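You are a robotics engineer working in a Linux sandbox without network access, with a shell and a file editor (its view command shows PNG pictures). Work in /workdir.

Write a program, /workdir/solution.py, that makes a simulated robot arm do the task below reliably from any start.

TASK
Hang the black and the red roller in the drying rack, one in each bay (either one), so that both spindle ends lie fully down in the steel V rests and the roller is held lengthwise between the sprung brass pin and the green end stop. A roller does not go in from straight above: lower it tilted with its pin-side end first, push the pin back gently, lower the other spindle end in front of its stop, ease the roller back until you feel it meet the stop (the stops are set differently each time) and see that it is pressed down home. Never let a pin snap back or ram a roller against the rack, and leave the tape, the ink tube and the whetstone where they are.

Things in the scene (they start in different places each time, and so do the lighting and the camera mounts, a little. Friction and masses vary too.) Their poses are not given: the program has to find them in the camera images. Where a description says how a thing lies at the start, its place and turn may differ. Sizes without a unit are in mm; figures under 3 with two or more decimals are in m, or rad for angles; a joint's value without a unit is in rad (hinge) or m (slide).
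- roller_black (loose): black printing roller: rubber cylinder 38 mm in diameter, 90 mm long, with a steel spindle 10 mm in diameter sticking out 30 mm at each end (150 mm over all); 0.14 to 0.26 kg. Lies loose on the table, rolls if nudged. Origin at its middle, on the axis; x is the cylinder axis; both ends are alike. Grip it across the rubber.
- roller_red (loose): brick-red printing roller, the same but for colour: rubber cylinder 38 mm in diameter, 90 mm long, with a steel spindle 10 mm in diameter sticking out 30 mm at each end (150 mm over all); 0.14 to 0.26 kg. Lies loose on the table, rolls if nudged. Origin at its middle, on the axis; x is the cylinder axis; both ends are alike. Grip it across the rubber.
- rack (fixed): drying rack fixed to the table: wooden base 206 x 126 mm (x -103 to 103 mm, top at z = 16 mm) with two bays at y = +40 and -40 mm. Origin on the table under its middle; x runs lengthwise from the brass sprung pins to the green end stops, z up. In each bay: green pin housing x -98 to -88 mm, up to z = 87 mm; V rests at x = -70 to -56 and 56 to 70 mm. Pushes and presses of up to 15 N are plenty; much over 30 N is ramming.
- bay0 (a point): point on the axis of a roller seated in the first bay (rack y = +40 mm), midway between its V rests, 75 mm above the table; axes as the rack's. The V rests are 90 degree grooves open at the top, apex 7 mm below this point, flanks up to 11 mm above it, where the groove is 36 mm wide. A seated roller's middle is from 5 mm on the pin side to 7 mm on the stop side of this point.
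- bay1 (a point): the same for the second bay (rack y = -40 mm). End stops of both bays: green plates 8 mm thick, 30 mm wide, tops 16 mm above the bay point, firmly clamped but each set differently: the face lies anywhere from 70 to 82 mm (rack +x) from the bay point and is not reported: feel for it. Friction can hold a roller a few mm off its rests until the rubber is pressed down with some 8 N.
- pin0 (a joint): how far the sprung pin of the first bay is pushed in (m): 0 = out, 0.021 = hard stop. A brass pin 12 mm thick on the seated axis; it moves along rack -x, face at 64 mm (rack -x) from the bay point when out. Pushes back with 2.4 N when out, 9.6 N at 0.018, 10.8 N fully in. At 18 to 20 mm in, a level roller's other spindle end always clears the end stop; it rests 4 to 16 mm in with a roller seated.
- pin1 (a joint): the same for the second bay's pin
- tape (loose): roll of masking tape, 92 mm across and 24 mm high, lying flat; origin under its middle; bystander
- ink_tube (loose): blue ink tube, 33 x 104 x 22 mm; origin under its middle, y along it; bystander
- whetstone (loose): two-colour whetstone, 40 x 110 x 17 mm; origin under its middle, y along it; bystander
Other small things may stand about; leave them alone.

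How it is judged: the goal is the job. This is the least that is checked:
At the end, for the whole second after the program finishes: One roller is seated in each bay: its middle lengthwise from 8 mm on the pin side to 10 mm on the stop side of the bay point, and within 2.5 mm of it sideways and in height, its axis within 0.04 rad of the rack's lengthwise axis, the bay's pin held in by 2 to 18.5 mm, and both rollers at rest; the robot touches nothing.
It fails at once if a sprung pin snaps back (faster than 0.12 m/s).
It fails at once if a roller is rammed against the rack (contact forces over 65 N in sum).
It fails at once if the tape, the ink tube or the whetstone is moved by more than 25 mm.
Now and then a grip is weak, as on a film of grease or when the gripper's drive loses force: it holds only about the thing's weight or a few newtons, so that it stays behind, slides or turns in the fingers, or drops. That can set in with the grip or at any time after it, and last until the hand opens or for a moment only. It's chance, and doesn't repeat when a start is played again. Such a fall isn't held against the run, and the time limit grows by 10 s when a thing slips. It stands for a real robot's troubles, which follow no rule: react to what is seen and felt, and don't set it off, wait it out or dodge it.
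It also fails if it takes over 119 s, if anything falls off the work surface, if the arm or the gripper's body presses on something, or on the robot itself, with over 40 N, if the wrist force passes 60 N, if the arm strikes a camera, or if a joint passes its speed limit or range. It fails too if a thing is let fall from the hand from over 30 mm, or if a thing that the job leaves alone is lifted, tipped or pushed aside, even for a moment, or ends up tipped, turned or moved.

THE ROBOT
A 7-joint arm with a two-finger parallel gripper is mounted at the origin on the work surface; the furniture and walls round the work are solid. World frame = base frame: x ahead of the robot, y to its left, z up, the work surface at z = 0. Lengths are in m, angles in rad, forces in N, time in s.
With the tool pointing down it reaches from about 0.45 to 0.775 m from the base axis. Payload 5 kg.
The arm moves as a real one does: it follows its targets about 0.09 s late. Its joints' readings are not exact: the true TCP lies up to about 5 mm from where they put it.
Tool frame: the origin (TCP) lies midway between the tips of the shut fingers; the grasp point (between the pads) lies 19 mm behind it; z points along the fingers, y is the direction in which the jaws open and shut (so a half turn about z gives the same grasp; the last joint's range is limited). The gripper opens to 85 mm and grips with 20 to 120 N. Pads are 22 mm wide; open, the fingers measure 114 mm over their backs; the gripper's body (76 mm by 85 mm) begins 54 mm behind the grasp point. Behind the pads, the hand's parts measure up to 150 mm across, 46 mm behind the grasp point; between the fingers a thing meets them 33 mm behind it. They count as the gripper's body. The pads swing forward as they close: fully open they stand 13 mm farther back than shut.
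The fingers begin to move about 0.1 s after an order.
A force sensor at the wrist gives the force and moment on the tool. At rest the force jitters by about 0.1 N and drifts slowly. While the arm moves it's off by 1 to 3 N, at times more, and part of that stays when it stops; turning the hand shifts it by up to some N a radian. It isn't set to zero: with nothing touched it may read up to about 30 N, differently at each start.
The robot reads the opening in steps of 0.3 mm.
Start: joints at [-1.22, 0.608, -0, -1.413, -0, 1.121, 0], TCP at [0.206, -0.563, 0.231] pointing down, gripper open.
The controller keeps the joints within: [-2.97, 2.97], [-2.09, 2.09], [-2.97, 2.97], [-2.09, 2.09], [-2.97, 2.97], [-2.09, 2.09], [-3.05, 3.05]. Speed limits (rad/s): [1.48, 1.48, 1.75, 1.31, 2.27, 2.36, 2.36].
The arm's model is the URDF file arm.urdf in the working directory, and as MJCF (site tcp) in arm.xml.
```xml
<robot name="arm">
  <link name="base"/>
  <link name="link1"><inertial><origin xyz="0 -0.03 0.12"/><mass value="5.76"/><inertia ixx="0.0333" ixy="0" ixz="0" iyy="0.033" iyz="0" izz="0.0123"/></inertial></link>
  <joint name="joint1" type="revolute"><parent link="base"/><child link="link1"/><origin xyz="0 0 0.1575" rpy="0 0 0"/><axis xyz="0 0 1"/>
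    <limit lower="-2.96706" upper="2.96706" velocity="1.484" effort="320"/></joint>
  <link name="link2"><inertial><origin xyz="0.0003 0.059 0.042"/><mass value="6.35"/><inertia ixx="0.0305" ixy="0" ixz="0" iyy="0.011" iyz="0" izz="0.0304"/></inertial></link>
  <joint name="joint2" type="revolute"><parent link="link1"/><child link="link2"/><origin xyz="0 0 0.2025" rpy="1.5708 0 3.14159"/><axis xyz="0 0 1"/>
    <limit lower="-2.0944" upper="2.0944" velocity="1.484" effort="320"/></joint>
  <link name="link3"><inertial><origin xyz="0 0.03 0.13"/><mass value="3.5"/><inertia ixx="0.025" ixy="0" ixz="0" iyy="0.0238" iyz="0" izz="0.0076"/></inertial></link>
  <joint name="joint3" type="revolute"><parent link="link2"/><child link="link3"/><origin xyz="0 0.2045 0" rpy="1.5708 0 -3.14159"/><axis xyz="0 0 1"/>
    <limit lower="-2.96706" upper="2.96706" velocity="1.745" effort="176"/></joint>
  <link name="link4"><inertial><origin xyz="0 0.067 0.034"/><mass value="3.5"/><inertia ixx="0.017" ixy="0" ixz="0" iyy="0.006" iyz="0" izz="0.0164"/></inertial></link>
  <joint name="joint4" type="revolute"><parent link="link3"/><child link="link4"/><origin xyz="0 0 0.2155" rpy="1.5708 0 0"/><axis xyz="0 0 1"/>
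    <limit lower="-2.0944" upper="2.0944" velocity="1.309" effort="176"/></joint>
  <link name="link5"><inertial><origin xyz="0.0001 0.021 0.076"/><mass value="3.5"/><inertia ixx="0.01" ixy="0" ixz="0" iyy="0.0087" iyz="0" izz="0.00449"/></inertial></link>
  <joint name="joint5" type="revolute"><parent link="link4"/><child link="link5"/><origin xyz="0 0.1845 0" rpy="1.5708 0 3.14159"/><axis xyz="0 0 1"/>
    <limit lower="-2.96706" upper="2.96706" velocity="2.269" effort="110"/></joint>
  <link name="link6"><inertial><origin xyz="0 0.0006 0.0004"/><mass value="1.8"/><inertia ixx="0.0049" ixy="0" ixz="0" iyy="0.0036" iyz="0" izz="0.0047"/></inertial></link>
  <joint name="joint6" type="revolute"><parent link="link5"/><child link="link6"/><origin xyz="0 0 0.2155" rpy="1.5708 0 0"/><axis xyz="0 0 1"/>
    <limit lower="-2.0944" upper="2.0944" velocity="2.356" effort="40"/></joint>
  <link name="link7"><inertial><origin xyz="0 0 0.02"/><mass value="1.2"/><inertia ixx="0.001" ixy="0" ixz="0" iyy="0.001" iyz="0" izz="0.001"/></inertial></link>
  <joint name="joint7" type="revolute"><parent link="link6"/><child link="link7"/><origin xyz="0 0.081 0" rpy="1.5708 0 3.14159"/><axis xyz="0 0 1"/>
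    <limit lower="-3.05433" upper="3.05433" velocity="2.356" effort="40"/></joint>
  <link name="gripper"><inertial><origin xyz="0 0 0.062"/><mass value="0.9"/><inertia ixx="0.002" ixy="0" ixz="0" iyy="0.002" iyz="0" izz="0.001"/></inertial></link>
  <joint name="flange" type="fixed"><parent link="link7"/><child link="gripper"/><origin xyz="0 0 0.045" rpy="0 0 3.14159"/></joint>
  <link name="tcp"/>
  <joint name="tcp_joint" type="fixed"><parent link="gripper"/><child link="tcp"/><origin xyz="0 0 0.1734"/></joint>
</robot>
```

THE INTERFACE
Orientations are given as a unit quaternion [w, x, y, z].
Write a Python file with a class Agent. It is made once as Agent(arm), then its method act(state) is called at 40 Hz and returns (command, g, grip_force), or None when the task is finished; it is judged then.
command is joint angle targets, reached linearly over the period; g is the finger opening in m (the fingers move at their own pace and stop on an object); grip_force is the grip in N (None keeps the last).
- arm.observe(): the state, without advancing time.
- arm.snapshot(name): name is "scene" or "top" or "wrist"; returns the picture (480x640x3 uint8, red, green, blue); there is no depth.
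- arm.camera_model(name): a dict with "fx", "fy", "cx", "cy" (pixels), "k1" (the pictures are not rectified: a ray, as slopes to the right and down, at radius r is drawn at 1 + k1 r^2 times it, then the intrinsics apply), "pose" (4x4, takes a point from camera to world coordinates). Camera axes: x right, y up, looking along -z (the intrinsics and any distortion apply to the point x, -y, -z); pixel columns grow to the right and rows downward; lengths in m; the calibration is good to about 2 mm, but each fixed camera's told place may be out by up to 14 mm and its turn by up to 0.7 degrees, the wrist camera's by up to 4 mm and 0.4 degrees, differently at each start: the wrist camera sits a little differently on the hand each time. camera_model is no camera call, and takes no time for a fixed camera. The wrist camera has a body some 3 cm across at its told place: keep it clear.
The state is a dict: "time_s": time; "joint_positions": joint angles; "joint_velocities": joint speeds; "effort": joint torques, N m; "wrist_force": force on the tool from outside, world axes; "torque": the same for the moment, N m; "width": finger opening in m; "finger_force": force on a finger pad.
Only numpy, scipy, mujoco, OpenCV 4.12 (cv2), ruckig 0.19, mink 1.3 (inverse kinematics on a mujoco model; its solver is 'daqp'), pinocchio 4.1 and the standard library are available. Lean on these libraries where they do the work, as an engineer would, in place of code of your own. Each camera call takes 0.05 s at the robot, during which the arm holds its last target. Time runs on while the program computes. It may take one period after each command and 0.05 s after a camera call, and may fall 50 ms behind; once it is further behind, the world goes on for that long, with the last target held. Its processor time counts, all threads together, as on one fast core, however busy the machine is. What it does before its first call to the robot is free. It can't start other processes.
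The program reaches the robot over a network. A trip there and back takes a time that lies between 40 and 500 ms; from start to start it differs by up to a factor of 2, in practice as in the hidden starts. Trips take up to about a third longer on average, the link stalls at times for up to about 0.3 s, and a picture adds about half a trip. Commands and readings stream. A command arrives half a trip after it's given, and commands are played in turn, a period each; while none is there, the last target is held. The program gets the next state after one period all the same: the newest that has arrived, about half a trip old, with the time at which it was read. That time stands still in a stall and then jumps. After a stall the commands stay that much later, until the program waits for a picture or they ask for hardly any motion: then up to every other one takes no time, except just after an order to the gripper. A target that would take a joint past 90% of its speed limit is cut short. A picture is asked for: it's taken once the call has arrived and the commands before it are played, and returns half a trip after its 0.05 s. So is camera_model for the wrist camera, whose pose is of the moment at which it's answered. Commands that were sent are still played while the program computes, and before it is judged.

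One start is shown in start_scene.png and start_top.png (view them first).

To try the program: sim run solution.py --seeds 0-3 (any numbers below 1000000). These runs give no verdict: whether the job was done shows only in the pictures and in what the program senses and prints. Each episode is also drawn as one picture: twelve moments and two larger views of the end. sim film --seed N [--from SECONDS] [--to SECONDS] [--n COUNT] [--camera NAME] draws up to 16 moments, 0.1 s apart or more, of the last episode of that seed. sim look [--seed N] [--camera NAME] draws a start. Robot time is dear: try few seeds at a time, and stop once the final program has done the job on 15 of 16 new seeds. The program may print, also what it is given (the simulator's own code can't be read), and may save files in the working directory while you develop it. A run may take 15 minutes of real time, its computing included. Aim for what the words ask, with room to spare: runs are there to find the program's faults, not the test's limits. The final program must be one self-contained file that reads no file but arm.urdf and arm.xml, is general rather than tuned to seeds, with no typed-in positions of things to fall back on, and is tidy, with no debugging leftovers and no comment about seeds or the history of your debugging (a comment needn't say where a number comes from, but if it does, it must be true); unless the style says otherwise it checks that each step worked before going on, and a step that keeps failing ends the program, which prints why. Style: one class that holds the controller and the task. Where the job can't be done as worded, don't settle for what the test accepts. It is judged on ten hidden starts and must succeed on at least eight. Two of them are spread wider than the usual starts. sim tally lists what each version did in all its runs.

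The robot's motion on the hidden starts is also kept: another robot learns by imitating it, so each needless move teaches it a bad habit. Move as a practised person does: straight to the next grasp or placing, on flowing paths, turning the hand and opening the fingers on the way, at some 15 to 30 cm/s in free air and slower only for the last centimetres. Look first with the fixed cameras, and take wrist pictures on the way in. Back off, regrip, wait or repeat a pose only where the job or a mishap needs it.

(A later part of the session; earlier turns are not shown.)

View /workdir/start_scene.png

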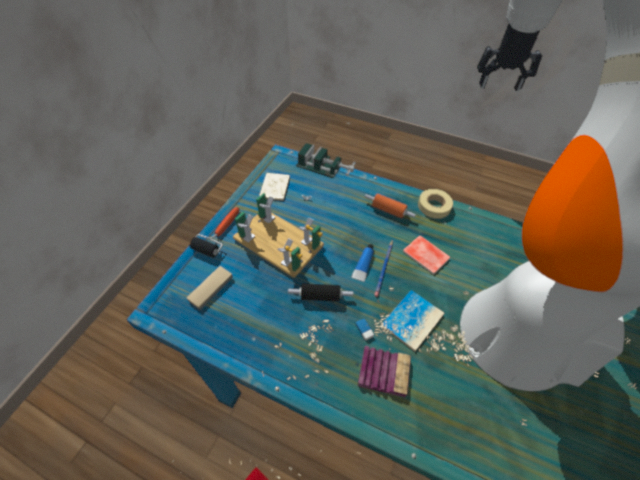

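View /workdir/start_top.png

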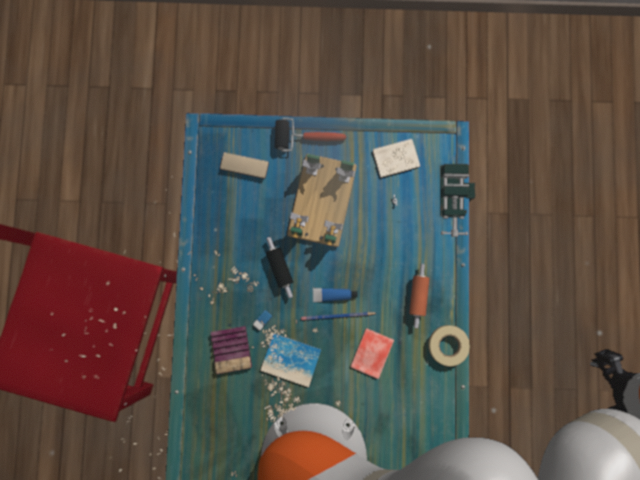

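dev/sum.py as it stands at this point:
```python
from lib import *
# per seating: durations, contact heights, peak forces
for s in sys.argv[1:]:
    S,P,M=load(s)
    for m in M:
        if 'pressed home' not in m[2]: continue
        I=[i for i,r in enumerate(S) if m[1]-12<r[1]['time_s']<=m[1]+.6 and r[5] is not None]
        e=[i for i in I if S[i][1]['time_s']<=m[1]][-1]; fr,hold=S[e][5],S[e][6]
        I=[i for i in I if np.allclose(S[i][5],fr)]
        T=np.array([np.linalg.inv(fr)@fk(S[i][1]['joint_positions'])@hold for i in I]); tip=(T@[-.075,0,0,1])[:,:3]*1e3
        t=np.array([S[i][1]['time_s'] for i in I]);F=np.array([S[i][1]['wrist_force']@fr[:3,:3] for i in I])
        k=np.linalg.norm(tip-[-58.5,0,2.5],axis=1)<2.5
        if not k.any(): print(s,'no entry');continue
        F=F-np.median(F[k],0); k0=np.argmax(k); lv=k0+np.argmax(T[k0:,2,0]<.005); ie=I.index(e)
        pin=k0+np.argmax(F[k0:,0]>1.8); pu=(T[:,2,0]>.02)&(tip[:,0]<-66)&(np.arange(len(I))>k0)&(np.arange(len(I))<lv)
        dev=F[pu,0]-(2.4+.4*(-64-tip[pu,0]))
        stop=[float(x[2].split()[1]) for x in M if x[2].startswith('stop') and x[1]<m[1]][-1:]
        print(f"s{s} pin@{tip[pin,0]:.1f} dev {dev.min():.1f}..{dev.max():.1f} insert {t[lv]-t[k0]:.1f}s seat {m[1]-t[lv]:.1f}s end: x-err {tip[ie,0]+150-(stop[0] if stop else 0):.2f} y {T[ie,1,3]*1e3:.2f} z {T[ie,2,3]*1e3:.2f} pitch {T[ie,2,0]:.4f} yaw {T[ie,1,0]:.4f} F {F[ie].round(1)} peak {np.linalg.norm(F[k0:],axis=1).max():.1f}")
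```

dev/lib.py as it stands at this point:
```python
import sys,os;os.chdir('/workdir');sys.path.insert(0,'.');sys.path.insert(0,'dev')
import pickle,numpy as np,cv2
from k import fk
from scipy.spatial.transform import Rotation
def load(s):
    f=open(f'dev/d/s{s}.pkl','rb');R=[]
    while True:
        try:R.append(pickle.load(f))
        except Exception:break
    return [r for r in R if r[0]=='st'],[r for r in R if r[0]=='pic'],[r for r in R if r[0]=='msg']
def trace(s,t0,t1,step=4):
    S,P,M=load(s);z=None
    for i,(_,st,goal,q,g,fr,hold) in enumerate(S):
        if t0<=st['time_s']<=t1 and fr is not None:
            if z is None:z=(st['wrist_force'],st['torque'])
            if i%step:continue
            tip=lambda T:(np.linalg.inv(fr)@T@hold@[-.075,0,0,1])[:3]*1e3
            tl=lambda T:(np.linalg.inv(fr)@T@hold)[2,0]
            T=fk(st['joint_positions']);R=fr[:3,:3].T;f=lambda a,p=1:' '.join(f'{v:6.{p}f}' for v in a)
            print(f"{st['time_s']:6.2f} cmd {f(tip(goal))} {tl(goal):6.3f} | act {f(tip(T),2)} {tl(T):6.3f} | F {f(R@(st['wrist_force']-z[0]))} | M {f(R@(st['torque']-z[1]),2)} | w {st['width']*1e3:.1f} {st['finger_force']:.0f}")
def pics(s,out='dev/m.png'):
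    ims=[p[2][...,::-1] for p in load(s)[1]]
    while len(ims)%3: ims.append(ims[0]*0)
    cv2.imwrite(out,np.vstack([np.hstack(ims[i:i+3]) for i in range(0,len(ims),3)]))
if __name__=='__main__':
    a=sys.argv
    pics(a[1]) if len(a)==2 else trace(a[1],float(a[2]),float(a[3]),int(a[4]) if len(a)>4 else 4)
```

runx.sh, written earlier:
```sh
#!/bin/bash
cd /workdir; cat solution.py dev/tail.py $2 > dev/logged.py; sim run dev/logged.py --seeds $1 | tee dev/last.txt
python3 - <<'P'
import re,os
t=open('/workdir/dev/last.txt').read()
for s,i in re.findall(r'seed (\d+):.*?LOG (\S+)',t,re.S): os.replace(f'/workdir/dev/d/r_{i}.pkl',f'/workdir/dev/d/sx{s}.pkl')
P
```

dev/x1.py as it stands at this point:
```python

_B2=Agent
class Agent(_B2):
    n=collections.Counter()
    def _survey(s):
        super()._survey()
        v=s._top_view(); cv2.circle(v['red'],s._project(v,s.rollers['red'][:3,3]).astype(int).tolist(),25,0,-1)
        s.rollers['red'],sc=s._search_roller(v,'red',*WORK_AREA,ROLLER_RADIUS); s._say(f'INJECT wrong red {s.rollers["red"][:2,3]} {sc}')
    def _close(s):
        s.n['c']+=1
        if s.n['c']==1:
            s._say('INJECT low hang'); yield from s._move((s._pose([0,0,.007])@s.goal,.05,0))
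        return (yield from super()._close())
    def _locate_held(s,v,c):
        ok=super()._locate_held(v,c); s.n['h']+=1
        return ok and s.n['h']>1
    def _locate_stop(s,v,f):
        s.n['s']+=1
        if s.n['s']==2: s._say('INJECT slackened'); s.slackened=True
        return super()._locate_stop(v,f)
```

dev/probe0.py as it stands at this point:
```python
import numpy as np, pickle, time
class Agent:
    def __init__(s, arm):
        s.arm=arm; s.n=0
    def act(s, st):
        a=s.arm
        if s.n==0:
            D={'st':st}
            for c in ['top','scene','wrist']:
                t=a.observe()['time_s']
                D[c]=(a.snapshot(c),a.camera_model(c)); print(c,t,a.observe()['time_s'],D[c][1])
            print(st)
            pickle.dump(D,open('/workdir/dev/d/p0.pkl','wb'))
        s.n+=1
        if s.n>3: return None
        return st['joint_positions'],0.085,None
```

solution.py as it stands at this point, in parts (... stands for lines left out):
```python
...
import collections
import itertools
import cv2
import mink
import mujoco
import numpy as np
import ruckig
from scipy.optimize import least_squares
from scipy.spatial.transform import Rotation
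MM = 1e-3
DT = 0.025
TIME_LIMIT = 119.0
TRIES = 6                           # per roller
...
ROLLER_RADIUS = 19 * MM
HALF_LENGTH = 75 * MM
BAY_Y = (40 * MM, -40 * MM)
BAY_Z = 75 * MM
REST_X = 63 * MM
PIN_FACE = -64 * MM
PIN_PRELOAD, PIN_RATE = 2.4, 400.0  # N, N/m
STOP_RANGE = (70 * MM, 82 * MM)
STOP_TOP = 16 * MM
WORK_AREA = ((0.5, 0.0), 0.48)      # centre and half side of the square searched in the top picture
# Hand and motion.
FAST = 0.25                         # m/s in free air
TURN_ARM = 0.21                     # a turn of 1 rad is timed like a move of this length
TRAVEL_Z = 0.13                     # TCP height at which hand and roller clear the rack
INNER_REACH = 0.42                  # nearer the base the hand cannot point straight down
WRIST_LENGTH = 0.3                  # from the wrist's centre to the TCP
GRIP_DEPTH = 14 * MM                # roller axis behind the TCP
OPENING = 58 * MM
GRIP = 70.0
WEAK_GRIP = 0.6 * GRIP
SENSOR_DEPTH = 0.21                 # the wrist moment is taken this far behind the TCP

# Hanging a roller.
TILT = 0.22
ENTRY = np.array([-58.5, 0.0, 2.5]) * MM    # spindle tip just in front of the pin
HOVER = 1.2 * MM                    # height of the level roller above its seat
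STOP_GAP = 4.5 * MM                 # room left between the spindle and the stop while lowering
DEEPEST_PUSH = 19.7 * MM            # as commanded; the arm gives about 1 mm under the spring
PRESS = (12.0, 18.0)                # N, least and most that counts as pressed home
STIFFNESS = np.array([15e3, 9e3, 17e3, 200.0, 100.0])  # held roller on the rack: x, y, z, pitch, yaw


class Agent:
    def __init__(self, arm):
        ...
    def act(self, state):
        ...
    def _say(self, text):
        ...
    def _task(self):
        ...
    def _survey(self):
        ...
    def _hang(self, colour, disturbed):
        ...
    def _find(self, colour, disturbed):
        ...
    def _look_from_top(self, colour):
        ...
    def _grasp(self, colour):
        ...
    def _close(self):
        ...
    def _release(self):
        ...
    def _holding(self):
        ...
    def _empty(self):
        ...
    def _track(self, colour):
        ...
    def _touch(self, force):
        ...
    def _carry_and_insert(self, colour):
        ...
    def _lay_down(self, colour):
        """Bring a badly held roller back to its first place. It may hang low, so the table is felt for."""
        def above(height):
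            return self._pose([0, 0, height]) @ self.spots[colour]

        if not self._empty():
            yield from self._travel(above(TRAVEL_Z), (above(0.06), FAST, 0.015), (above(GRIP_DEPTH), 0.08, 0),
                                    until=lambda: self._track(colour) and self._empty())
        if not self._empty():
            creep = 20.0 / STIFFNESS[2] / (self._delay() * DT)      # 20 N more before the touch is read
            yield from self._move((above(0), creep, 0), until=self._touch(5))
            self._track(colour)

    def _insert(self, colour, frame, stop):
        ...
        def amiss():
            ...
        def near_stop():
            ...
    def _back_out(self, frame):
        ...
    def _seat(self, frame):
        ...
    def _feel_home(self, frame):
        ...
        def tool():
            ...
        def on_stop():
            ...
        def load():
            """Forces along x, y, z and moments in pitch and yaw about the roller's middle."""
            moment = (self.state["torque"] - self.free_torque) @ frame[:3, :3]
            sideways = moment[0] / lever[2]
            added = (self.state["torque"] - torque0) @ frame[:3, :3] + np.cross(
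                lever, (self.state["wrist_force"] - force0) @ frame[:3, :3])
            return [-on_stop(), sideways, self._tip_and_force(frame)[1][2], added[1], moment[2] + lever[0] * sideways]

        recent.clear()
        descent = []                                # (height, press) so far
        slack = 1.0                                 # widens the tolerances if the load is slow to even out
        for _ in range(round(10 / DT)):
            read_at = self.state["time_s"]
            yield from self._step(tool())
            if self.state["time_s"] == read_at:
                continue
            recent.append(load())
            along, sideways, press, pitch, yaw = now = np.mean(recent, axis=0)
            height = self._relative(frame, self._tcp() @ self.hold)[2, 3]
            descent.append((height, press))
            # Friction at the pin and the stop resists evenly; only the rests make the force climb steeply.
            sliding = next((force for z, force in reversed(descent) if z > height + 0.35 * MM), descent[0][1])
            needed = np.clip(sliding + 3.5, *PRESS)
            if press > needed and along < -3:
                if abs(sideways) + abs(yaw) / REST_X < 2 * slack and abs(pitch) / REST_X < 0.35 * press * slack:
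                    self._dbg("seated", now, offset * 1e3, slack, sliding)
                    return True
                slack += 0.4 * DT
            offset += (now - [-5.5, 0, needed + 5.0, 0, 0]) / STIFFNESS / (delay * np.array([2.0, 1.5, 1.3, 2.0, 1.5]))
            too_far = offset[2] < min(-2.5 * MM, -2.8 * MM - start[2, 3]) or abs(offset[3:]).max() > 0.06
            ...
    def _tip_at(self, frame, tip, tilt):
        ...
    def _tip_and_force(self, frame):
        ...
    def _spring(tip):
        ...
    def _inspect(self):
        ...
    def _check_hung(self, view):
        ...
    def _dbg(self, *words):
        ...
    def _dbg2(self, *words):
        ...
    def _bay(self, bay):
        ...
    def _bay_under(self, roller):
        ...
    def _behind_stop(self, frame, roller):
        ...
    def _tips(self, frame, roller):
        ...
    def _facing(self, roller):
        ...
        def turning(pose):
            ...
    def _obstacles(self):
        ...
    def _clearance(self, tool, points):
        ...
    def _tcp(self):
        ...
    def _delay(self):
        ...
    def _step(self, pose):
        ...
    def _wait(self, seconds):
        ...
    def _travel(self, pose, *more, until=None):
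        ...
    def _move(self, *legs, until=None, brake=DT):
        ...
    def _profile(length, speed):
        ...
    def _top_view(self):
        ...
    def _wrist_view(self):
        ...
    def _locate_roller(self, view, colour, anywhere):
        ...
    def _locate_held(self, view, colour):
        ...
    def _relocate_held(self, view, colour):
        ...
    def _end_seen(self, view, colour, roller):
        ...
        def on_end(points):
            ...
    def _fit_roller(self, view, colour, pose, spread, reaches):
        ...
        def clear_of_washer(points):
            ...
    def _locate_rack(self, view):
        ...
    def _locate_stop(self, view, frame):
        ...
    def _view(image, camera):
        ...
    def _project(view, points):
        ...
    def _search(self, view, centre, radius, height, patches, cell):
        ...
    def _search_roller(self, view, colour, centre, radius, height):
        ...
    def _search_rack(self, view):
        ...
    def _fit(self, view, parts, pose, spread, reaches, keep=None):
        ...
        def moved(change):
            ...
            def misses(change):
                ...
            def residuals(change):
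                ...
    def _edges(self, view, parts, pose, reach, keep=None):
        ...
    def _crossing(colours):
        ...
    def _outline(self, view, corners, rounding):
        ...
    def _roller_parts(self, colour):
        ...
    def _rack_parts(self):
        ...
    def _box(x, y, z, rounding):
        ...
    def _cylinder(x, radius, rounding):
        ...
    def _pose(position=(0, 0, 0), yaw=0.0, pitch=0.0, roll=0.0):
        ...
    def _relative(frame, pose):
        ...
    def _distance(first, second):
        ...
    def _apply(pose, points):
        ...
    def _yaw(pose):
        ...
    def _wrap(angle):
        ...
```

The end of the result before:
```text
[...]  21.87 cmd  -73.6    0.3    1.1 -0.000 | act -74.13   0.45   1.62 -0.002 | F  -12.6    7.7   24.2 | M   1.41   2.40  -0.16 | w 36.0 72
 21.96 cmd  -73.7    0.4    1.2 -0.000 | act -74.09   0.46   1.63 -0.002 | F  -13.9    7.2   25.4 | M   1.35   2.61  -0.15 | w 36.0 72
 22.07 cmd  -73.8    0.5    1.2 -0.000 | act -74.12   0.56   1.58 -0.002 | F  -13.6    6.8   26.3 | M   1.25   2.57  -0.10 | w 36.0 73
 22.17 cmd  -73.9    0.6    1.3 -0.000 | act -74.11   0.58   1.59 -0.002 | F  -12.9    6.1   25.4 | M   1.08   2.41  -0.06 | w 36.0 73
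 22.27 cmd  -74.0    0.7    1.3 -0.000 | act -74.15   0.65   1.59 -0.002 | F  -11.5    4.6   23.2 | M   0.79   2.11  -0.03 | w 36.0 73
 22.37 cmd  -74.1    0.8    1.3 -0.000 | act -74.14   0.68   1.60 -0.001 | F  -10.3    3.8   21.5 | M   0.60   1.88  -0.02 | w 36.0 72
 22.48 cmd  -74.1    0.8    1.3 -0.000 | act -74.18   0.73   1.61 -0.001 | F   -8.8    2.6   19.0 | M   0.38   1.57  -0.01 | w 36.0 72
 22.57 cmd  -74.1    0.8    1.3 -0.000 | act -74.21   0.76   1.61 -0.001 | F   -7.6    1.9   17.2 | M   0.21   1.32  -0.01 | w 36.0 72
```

```bash
cd /workdir && python3 dev/sum.py $(seq 12 25) 27 28 29 x30 x31 | cut -c1-170; for s in 12 13 14 15 16 17 18 19 20 21 22 23 24 25 27 28 29 x30 x31; do python3 - $s <<'P'
import sys;sys.path.insert(0,'dev')
from lib import *
print(sys.argv[1],[m[2][-1] for m in load(sys.argv[1])[2] if 'pressed home' in m[2]],end='; ')
P
done
```

```text
s12 pin@-63.7 dev -1.0..0.8 insert 2.6s seat 3.3s end: x-err 0.57 y -0.14 z 0.17 pitch 0.0004 yaw 0.0009 F [-3.8  0.7 14.4] peak 17.6
s12 pin@-64.2 dev -1.1..0.8 insert 2.4s seat 3.5s end: x-err -0.18 y -0.00 z -0.41 pitch 0.0004 yaw 0.0002 F [-4.4  0.4 14.3] peak 16.8
s13 pin@-64.0 dev -0.7..1.0 insert 2.8s seat 1.0s end: x-err 0.02 y 0.41 z 1.51 pitch 0.0014 yaw 0.0026 F [ 0.9  1.  17.9] peak 18.3
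s13 pin@-64.3 dev -1.0..0.9 insert 2.3s seat 3.1s end: x-err -0.37 y 0.07 z -0.41 pitch 0.0008 yaw 0.0002 F [-5.7  0.2 14.6] peak 17.1
13 no entry
13 no entry
s14 pin@-63.5 dev -0.6..1.1 insert 2.9s seat 3.9s end: x-err 0.40 y -0.11 z 0.08 pitch 0.0026 yaw 0.0005 F [-0.6  0.5 14.2] peak 17.3
s14 pin@-64.1 dev -1.3..1.0 insert 2.9s seat 3.8s end: x-err -5.70 y -0.18 z -0.20 pitch 0.0021 yaw 0.0004 F [ 0.6  0.6 14.4] peak 17.6
s15 pin@-63.7 dev -0.5..1.0 insert 2.9s seat 3.4s end: x-err 0.71 y -0.00 z 0.94 pitch 0.0008 yaw 0.0015 F [-1.6 -0.1 14.2] peak 16.2
s15 pin@-64.6 dev -1.3..0.3 insert 2.5s seat 3.5s end: x-err 0.10 y -0.09 z -0.05 pitch 0.0011 yaw 0.0008 F [-3.9  0.6 13.9] peak 16.8
s16 pin@-63.4 dev -0.9..1.3 insert 2.5s seat 2.0s end: x-err 0.77 y 0.19 z 1.06 pitch -0.0002 yaw 0.0010 F [-5.1  0.5 14.6] peak 18.9
s16 pin@-64.2 dev -1.2..1.2 insert 2.8s seat 2.8s end: x-err 0.21 y -0.07 z -0.19 pitch 0.0021 yaw 0.0006 F [-1.7  0.8 14.6] peak 17.4
s17 pin@-64.0 dev -1.0..0.5 insert 2.8s seat 3.9s end: x-err 0.31 y -0.16 z 0.39 pitch 0.0014 yaw 0.0014 F [-1.4  0.3 14.3] peak 17.4
s17 pin@-64.4 dev -1.5..1.0 insert 2.4s seat 3.5s end: x-err 0.00 y -0.10 z 0.03 pitch 0.0012 yaw 0.0013 F [-3.8  0.4 15.2] peak 16.9
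s18 pin@-60.0 dev -1.5..2.5 insert 4.0s seat 2.7s end: x-err 0.60 y 0.05 z 0.44 pitch 0.0009 yaw 0.0014 F [-2.5  0.2 14.9] peak 18.8
s18 pin@-64.6 dev -1.5..0.6 insert 2.9s seat 4.0s end: x-err -0.50 y 0.04 z -0.47 pitch 0.0050 yaw 0.0019 F [ 0.6  0.  14.3] peak 16.5
s19 pin@-63.9 dev -0.8..1.1 insert 2.9s seat 3.1s end: x-err -0.23 y 0.01 z 0.58 pitch 0.0013 yaw 0.0010 F [-2.2  0.6 14.2] peak 16.2
s19 pin@-64.5 dev -1.8..0.9 insert 2.7s seat 5.6s end: x-err -0.57 y -0.08 z -0.73 pitch 0.0023 yaw 0.0008 F [-0.9 -0.5 14.1] peak 16.4
s20 pin@-63.3 dev -0.6..1.3 insert 2.7s seat 3.4s end: x-err 0.84 y 0.02 z 0.37 pitch 0.0009 yaw 0.0009 F [-2.7  1.  14.6] peak 17.4
s20 pin@-63.6 dev -1.0..1.1 insert 2.8s seat 5.0s end: x-err 0.50 y -0.10 z -0.41 pitch 0.0013 yaw -0.0000 F [-2.6  0.8 14.4] peak 16.4
s21 pin@-63.1 dev -1.4..1.3 insert 2.5s seat 2.1s end: x-err 0.36 y -0.10 z 0.83 pitch -0.0001 yaw 0.0005 F [-4.4 -0.3 14.4] peak 17.0
s21 pin@-64.4 dev -1.4..0.7 insert 2.7s seat 2.0s end: x-err -0.08 y -0.10 z 0.40 pitch 0.0009 yaw 0.0009 F [-3.   0.6 14.4] peak 17.6
s22 pin@-62.8 dev -0.4..1.8 insert 2.3s seat 3.3s end: x-err 0.30 y -0.04 z 0.21 pitch -0.0002 yaw 0.0007 F [-4.7  0.1 13.7] peak 27.1
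s22 pin@-64.1 dev -1.4..0.6 insert 2.8s seat 1.6s end: x-err -0.25 y -0.07 z 0.26 pitch 0.0008 yaw 0.0004 F [-2.1  0.5 13.1] peak 17.7
s23 pin@-63.8 dev -0.8..1.3 insert 2.4s seat 2.4s end: x-err 0.70 y -0.07 z 0.55 pitch -0.0003 yaw 0.0002 F [-4.9 -0.2 14.8] peak 17.5
s23 pin@-64.3 dev -1.0..1.1 insert 3.0s seat 2.9s end: x-err -0.24 y -0.11 z -0.39 pitch 0.0016 yaw 0.0010 F [ 0.9 -0.1 15.7] peak 19.2
s24 pin@-63.0 dev -1.1..0.9 insert 2.6s seat 1.9s end: x-err 0.47 y -0.15 z 0.58 pitch -0.0001 yaw 0.0002 F [-4.2 -0.  12.7] peak 17.7
s24 pin@-64.1 dev -1.1..0.6 insert 2.7s seat 4.0s end: x-err -0.57 y -0.09 z -1.11 pitch 0.0004 yaw -0.0003 F [-1.5  0.1 12.6] peak 15.2
s25 pin@-63.5 dev -0.8..1.0 insert 2.6s seat 2.3s end: x-err 0.29 y -0.07 z -0.34 pitch 0.0005 yaw 0.0004 F [-2.7  0.4 13.2] peak 18.3
s25 pin@-64.6 dev -1.4..0.5 insert 2.6s seat 2.6s end: x-err -1.06 y 0.05 z -1.22 pitch 0.0032 yaw 0.0003 F [-1.8 -0.2 13.2] peak 17.3
s27 pin@-62.8 dev -0.8..0.6 insert 2.7s seat 2.4s end: x-err 0.00 y 0.39 z 1.53 pitch 0.0009 yaw 0.0006 F [-2.8  2.  24.3] peak 25.5
s27 pin@-64.3 dev -0.9..1.5 insert 2.6s seat 1.4s end: x-err -1.22 y -0.08 z 0.25 pitch -0.0005 yaw -0.0001 F [-6.7  0.5 12.7] peak 15.3
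s28 pin@-63.6 dev -1.3..0.6 insert 2.7s seat 2.0s end: x-err -0.03 y -0.10 z 0.34 pitch 0.0010 yaw 0.0013 F [-1.7  0.1 14.5] peak 19.5
s28 pin@-64.2 dev -1.2..0.3 insert 2.5s seat 3.4s end: x-err -0.87 y -0.04 z -1.25 pitch 0.0021 yaw 0.0004 F [-1.8 -0.9 12.9] peak 17.9
s29 pin@-63.4 dev -1.0..1.4 insert 2.5s seat 2.9s end: x-err 0.27 y -0.04 z -0.28 pitch 0.0009 yaw 0.0000 F [-2.6 -0.1 12.5] peak 16.1
s29 pin@-65.0 dev -1.3..1.1 insert 2.4s seat 2.0s end: x-err -0.30 y 0.06 z -0.47 pitch 0.0004 yaw -0.0002 F [-4.6  0.4 12.8] peak 18.3
sx30 pin@-64.2 dev -2.0..0.5 insert 2.9s seat 3.5s end: x-err -1.12 y -0.06 z -0.54 pitch 0.0034 yaw -0.0000 F [ 0.2 -0.1 16.6] peak 21.8
sx30 pin@-62.9 dev -0.6..1.8 insert 4.5s seat 3.4s end: x-err 0.32 y -0.10 z -0.47 pitch 0.0007 yaw -0.0002 F [-4.3  1.  13.5] peak 18.6
sx31 pin@-63.2 dev -1.3..1.4 insert 2.5s seat 2.5s end: x-err -1.12 y 0.66 z 1.52 pitch -0.0011 yaw -0.0010 F [-8.7  1.8 18.1] peak 32.3
sx31 pin@-63.9 dev -1.5..1.1 insert 2.4s seat 2.4s end: x-err 0.33 y -0.11 z -0.01 pitch 0.0000 yaw 0.0004 F [-4.6  0.2 12.5] peak 17.4
12 ['1', '0']; 13 ['1', '0', '1', '1']; 14 ['1', '0']; 15 ['1', '0']; 16 ['1', '0']; 17 ['1', '0']; 18 ['1', '0']; 19 ['1', '0']; 20 ['1', '0']; 21 ['1', '0']; 22 ['1', '0']; 23 ['1', '0']; 24 ['1', '0']; 25 ['1', '0']; 27 ['1', '0']; 28 ['1', '0']; 29 ['1', '0']; x30 ['0', '1']; x31 ['1', '0'];
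```

```bash
cd /workdir && python3 - <<'P'
s=open('solution.py').read()
def rep(a,b):
    global s
    assert s.count(a)==1,(s.count(a),a)
    s=s.replace(a,b)
rep("HOVER = 1.2 * MM ","HOVER = 2.0 * MM ")
rep("-2.8 * MM - start[2, 3]","-3.3 * MM - start[2, 3]")
rep("OPENING = 58 * MM\n","OPENING = 58 * MM\nLOOSE_OPENING = 37.6 * MM           # barely squeezes the rubber\n")
rep('''        """Bring a badly held roller back to its first place. It may hang low, so the table is felt for."""
''','''        """Bring a badly held roller back to its first place.

        It may hang low, so the fingers are eased for the last bit: on meeting the table it slides in them.
        """
''')
rep('''            creep = 20.0 / STIFFNESS[2] / (self._delay() * DT)      # 20 N more before the touch is read
            yield from self._move((above(0), creep, 0), until=self._touch(5))
            self._track(colour)
''','''            self.opening = LOOSE_OPENING
            yield from self._wait(0.3 + self._delay() * DT)
            self._dbg("loose", self.state["finger_force"], self.state["width"])
            if self.state["finger_force"] < 15:
                yield from self._move((above(2 * MM), 0.02, 0))
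            self._track(colour)
''')
open('solution.py','w').write(s)
P
cat > dev/x1.py <<'P'

_B2=Agent
class Agent(_B2):
    n=collections.Counter()
    def _close(s):
        s.n['c']+=1
        if s.n['c']==1:
            s._say('INJECT low hang'); yield from s._move((s._pose([0,0,.007])@s.goal,.05,0))
        return (yield from super()._close())
    def _locate_held(s,v,c):
        ok=super()._locate_held(v,c); s.n['h']+=1
        return ok and s.n['h'] not in (1,3)
P
dev/runx.sh 32 dev/x1.py | cut -c1-170; python3 - <<'P'
import sys;sys.path.insert(0,'/workdir/dev')
from lib import *
S,P,M=load('x32')
for m in M:
  if m[2].startswith('loose'):
    print()
    for r in [r for r in S if m[1]-.9<r[1]['time_s']<m[1]+1.5][::3]:
        st=r[1];T=fk(st['joint_positions']);print(f"{st['time_s']:.2f}",(r[2][2,3]*1e3).round(1),(T[2,3]*1e3).round(1),st['wrist_force'].round(1),round(st['width']*1e3,1),round(st['finger_force']))
P
```

```text
seed 32: ran (53.48 s, 1.02 s of it while the program computed)
  peaks (forces smoothed over 0.04 s; joint_speed as a share of its limit): {'wrist_N': 19.51, 'joint_speed': 0.48}
  printed:
    LOG 221208483_3536
      3.3 s: roller red [ 0.4436 -0.2303  0.0195] 118 [ 0.444 -0.204  0.019]
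      3.3 s: grasp 0.01 -1.0 [0.01, 0.01, 0.01, 0.01, 0.01, 0.01, 0.01]
      4.5 s: INJECT low hang
      8.4 s: held [-0.5251  0.4832 -8.2957] [0.0016 0.0005] 76 free [-0.5233  0.4972 -8.3512] [0.0011 0.0033] 75
      8.4 s: the red roller did not stay put in the fingers
     12.1 s: loose 7.5786 0.0377
     14.8 s: roller red [ 0.4437 -0.2306  0.0203] 98 [ 0.4438 -0.2299  0.0164]
     14.8 s: anywhere [ 0.4437 -0.2306  0.0197] [0.1781 0.984  0.    ] 112.7
     14.8 s: grasp 0.01 -1.0 [0.01, 0.01, 0.01, 0.01, 0.01, 0.01, 0.01]
     19.7 s: held [-0.8933  0.0624 -1.8445] [ 0.0014 -0.0002] 91 free [-0.8929  0.0587 -1.8037] [ 0.0015 -0.0011] 91
     19.7 s: rack [531.3377 -76.789   -0.4548] [ 0.0007  0.0044 -0.082 ] 250 was [532.0906 -73.8475   0.    ] -0.0709
     19.7 s: stop 71.54 24 [(71.5, 24), (71.5, 24), (76.0, 0), (79.0, 0), (82.0, 0)]
     24.3 s: surplus 0.696 1.7908
     27.8 s: seated [-7.1013  0.51   13.2689  0.1099  0.0146] [ 0.5514 -0.1926 -2.1713  1.0799  0.9664] 1.0 8.6139
     27.8 s: the red roller is pressed home in bay 1
     30.4 s: roller black [0.4306 0.1417 0.0198] 105 [0.4316 0.1457 0.019 ]
     30.4 s: grasp 0.01 -1.0 [0.01, 0.01, 0.01, 0.01, 0.01, 0.01, 0.01]
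     33.7 s: held [ 0.2032 -0.0792 -1.6652] [-0.0006 -0.0013] 102 free [ 0.1928 -0.0704 -1.7217] [-0.0003 -0.0025] 102
     33.7 s: the black roller did not stay put in the fingers
     36.5 s: loose 8.6554 0.0377
     39.0 s: roller black [0.4304 0.1405 0.0203] 93 [0.4307 0.1418 0.0224]
     39.0 s: anywhere [0.4304 0.1405 0.0197] [0.8383 0.5451 0.    ] 106.95
     39.0 s: grasp 0.01 -1.0 [0.01, 0.01, 0.01, 0.01, 0.01, 0.01, 0.01]
     42.9 s: held [ 0.9113 -0.0073 -1.748 ] [-0.0022 -0.001 ] 104 free [ 0.9037 -0.0253 -1.7164] [-0.0015 -0.0052] 103
     42.9 s: rack [531.3837 -77.6834   0.2929] [-0.0036  0.0031 -0.0899] 277 was [531.3377 -76.789   -0.4548] -0.082
     42.9 s: stop 81.5661 25 [(70.0, 0), (75.4, 6), (75.7, 6), (81.6, 25), (81.6, 25)]
     47.1 s: surplus 0.5366 1.5483
     50.4 s: seated [-7.6543  0.2549 12.3148 -0.0635  0.008 ] [ 0.5573 -0.1026 -2.1426 -0.5696  0.9445] 1.0 6.909
     50.4 s: the black roller is pressed home in bay 0
     52.0 s: rack [531.4189 -77.1334   0.0651] [-0.0021  0.0029 -0.0867] 162 was [531.3837 -77.6834   0.2929] -0.0899
     52.0 s: check black [ 6.8932 -0.771   0.0458] [ 0.0053 -0.0237] 88 0.2558 -0.7287
     52.0 s: check red [-2.6077 -0.8115  0.9252] [ 0.0037 -0.0074] 80 0.8552 -0.885
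     52.0 s: both rollers are seated
seed 32 drawn, picture: /workdir/pics/film_40_32.png
1 run

11.24 24.0 49.1 [ 4.2 -3.4  7.1] 35.4 70
11.31 20.5 43.9 [ 5.2 -3.6  6.8] 35.4 70
11.38 19.3 38.6 [ 3.3 -3.3  5.1] 35.4 70
11.47 19.3 31.4 [ 4.1 -3.6  5.5] 35.4 70
11.54 19.3 25.9 [ 5.1 -2.4  4.6] 35.4 70
11.62 19.3 21.8 [ 4.  -3.8  5. ] 35.4 70
11.69 19.3 19.8 [ 4.5 -2.6  5.3] 35.4 70
11.75 19.3 19.3 [ 4.1 -3.2  5.9] 35.4 70
11.82 19.3 19.2 [ 3.9 -3.3  5.9] 37.7 9
11.91 19.3 19.2 [ 3.8 -3.3  6. ] 37.7 8
11.99 19.3 19.2 [ 3.9 -3.3  6. ] 37.7 8
12.07 19.3 19.2 [ 3.9 -3.4  6. ] 37.7 8
12.12 19.2 19.2 [ 3.9 -3.3  6.1] 37.7 8
12.22 19.0 19.2 [ 3.9 -3.3  6.1] 37.7 8
12.29 18.1 19.2 [ 4.  -3.3  6. ] 37.7 8
12.34 16.7 19.2 [ 4.  -3.3  6. ] 37.7 8
12.44 15.2 19.2 [ 4.  -3.3  6.2] 37.7 8
12.50 13.8 19.0 [ 3.8 -3.3  6.3] 37.7 8
12.59 12.3 18.1 [ 3.4 -3.6  5.8] 37.7 8
12.66 10.8 17.0 [ 4.1 -3.4  6. ] 37.7 8
12.73 9.3 15.5 [ 4.  -2.8  5.8] 37.7 8
12.82 8.1 14.0 [ 4.6 -2.8  5.6] 37.7 8
12.88 7.4 12.8 [ 4.3 -2.4  5.7] 37.7 8
12.97 7.3 11.4 [ 2.5 -2.5 20.1] 37.7 9
13.03 7.3 10.4 [ 2.4 -2.9 20.2] 37.7 9
13.09 7.3 9.2 [ 3.  -2.8 20.7] 37.7 9
13.18 7.3 8.0 [ 4.2 -3.  20.6] 37.7 9
13.25 7.7 7.7 [ 4.2 -3.  20.6] 37.7 9
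13.33 10.6 7.5 [ 3.6 -2.7  6.9] 40.1 0
13.42 18.0 7.3 [ 4.3 -3.   7.4] 52.0 0
13.49 30.5 7.3 [ 4.2 -3.   7.2] 57.8 0
13.57 47.1 7.8 [ 4.  -3.2  7.1] 58.1 0

35.59 24.2 49.2 [ 5.8 -2.5  6.3] 36.0 70
35.65 20.6 44.7 [ 5.6 -3.2  5.9] 36.0 70
35.74 19.5 37.4 [ 5.3 -2.7  6.9] 36.0 70
35.82 19.4 31.5 [ 5.2 -1.5  6.9] 36.0 70
35.88 19.4 26.6 [ 5.7 -2.5  6.1] 36.0 70
35.97 19.4 21.9 [ 5.7 -2.6  5.2] 36.0 70
36.03 19.4 20.1 [ 5.5 -2.8  4.9] 36.0 70
36.12 19.4 19.4 [ 5.4 -2.7  5.9] 36.0 70
36.19 19.4 19.4 [ 5.5 -2.5  6.2] 37.7 9
36.27 19.4 19.4 [ 5.4 -2.6  6.3] 37.7 9
36.33 19.4 19.4 [ 5.5 -2.6  6.4] 37.7 9
36.42 19.4 19.3 [ 5.5 -2.5  6.4] 37.7 9
36.48 19.4 19.4 [ 5.5 -2.5  6.4] 37.7 9
36.57 19.1 19.4 [ 5.4 -2.6  6.4] 37.7 9
36.64 18.2 19.3 [ 5.5 -2.6  6.5] 37.7 9
36.69 16.8 19.3 [ 5.4 -2.7  6.4] 37.7 9
36.78 15.4 19.3 [ 5.4 -2.6  6.6] 37.7 9
36.86 13.9 19.1 [ 5.5 -2.5  6.6] 37.7 9
36.92 12.4 18.4 [ 5.5 -2.7  6. ] 37.7 9
37.02 10.9 16.9 [ 5.3 -2.5  6. ] 37.7 9
37.09 9.5 15.5 [ 5.2 -2.7  5.7] 37.7 9
37.16 8.2 14.2 [ 5.7 -2.2  6. ] 37.7 9
37.21 7.5 13.2 [ 4.8 -2.6  6. ] 37.7 9
37.32 7.4 11.1 [ 5.3 -2.4  5.7] 37.7 9
37.38 7.4 9.8 [ 5.1 -2.7  6. ] 37.7 9
37.46 7.4 8.6 [ 5.3 -2.2  5.7] 37.7 9
37.54 7.4 7.7 [ 5.5 -2.4  5.8] 37.7 9
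37.62 7.8 7.4 [ 5.5 -2.4  5.9] 37.7 9
37.69 10.7 7.4 [ 5.6 -2.5  7.5] 39.1 0
37.76 18.1 7.4 [ 5.8 -2.6  7.8] 48.3 0
37.83 30.6 7.4 [ 5.7 -2.5  7.6] 57.5 0
37.92 47.2 7.8 [ 5.8 -2.8  6.8] 58.1 0
```

View /workdir/dev/t.png

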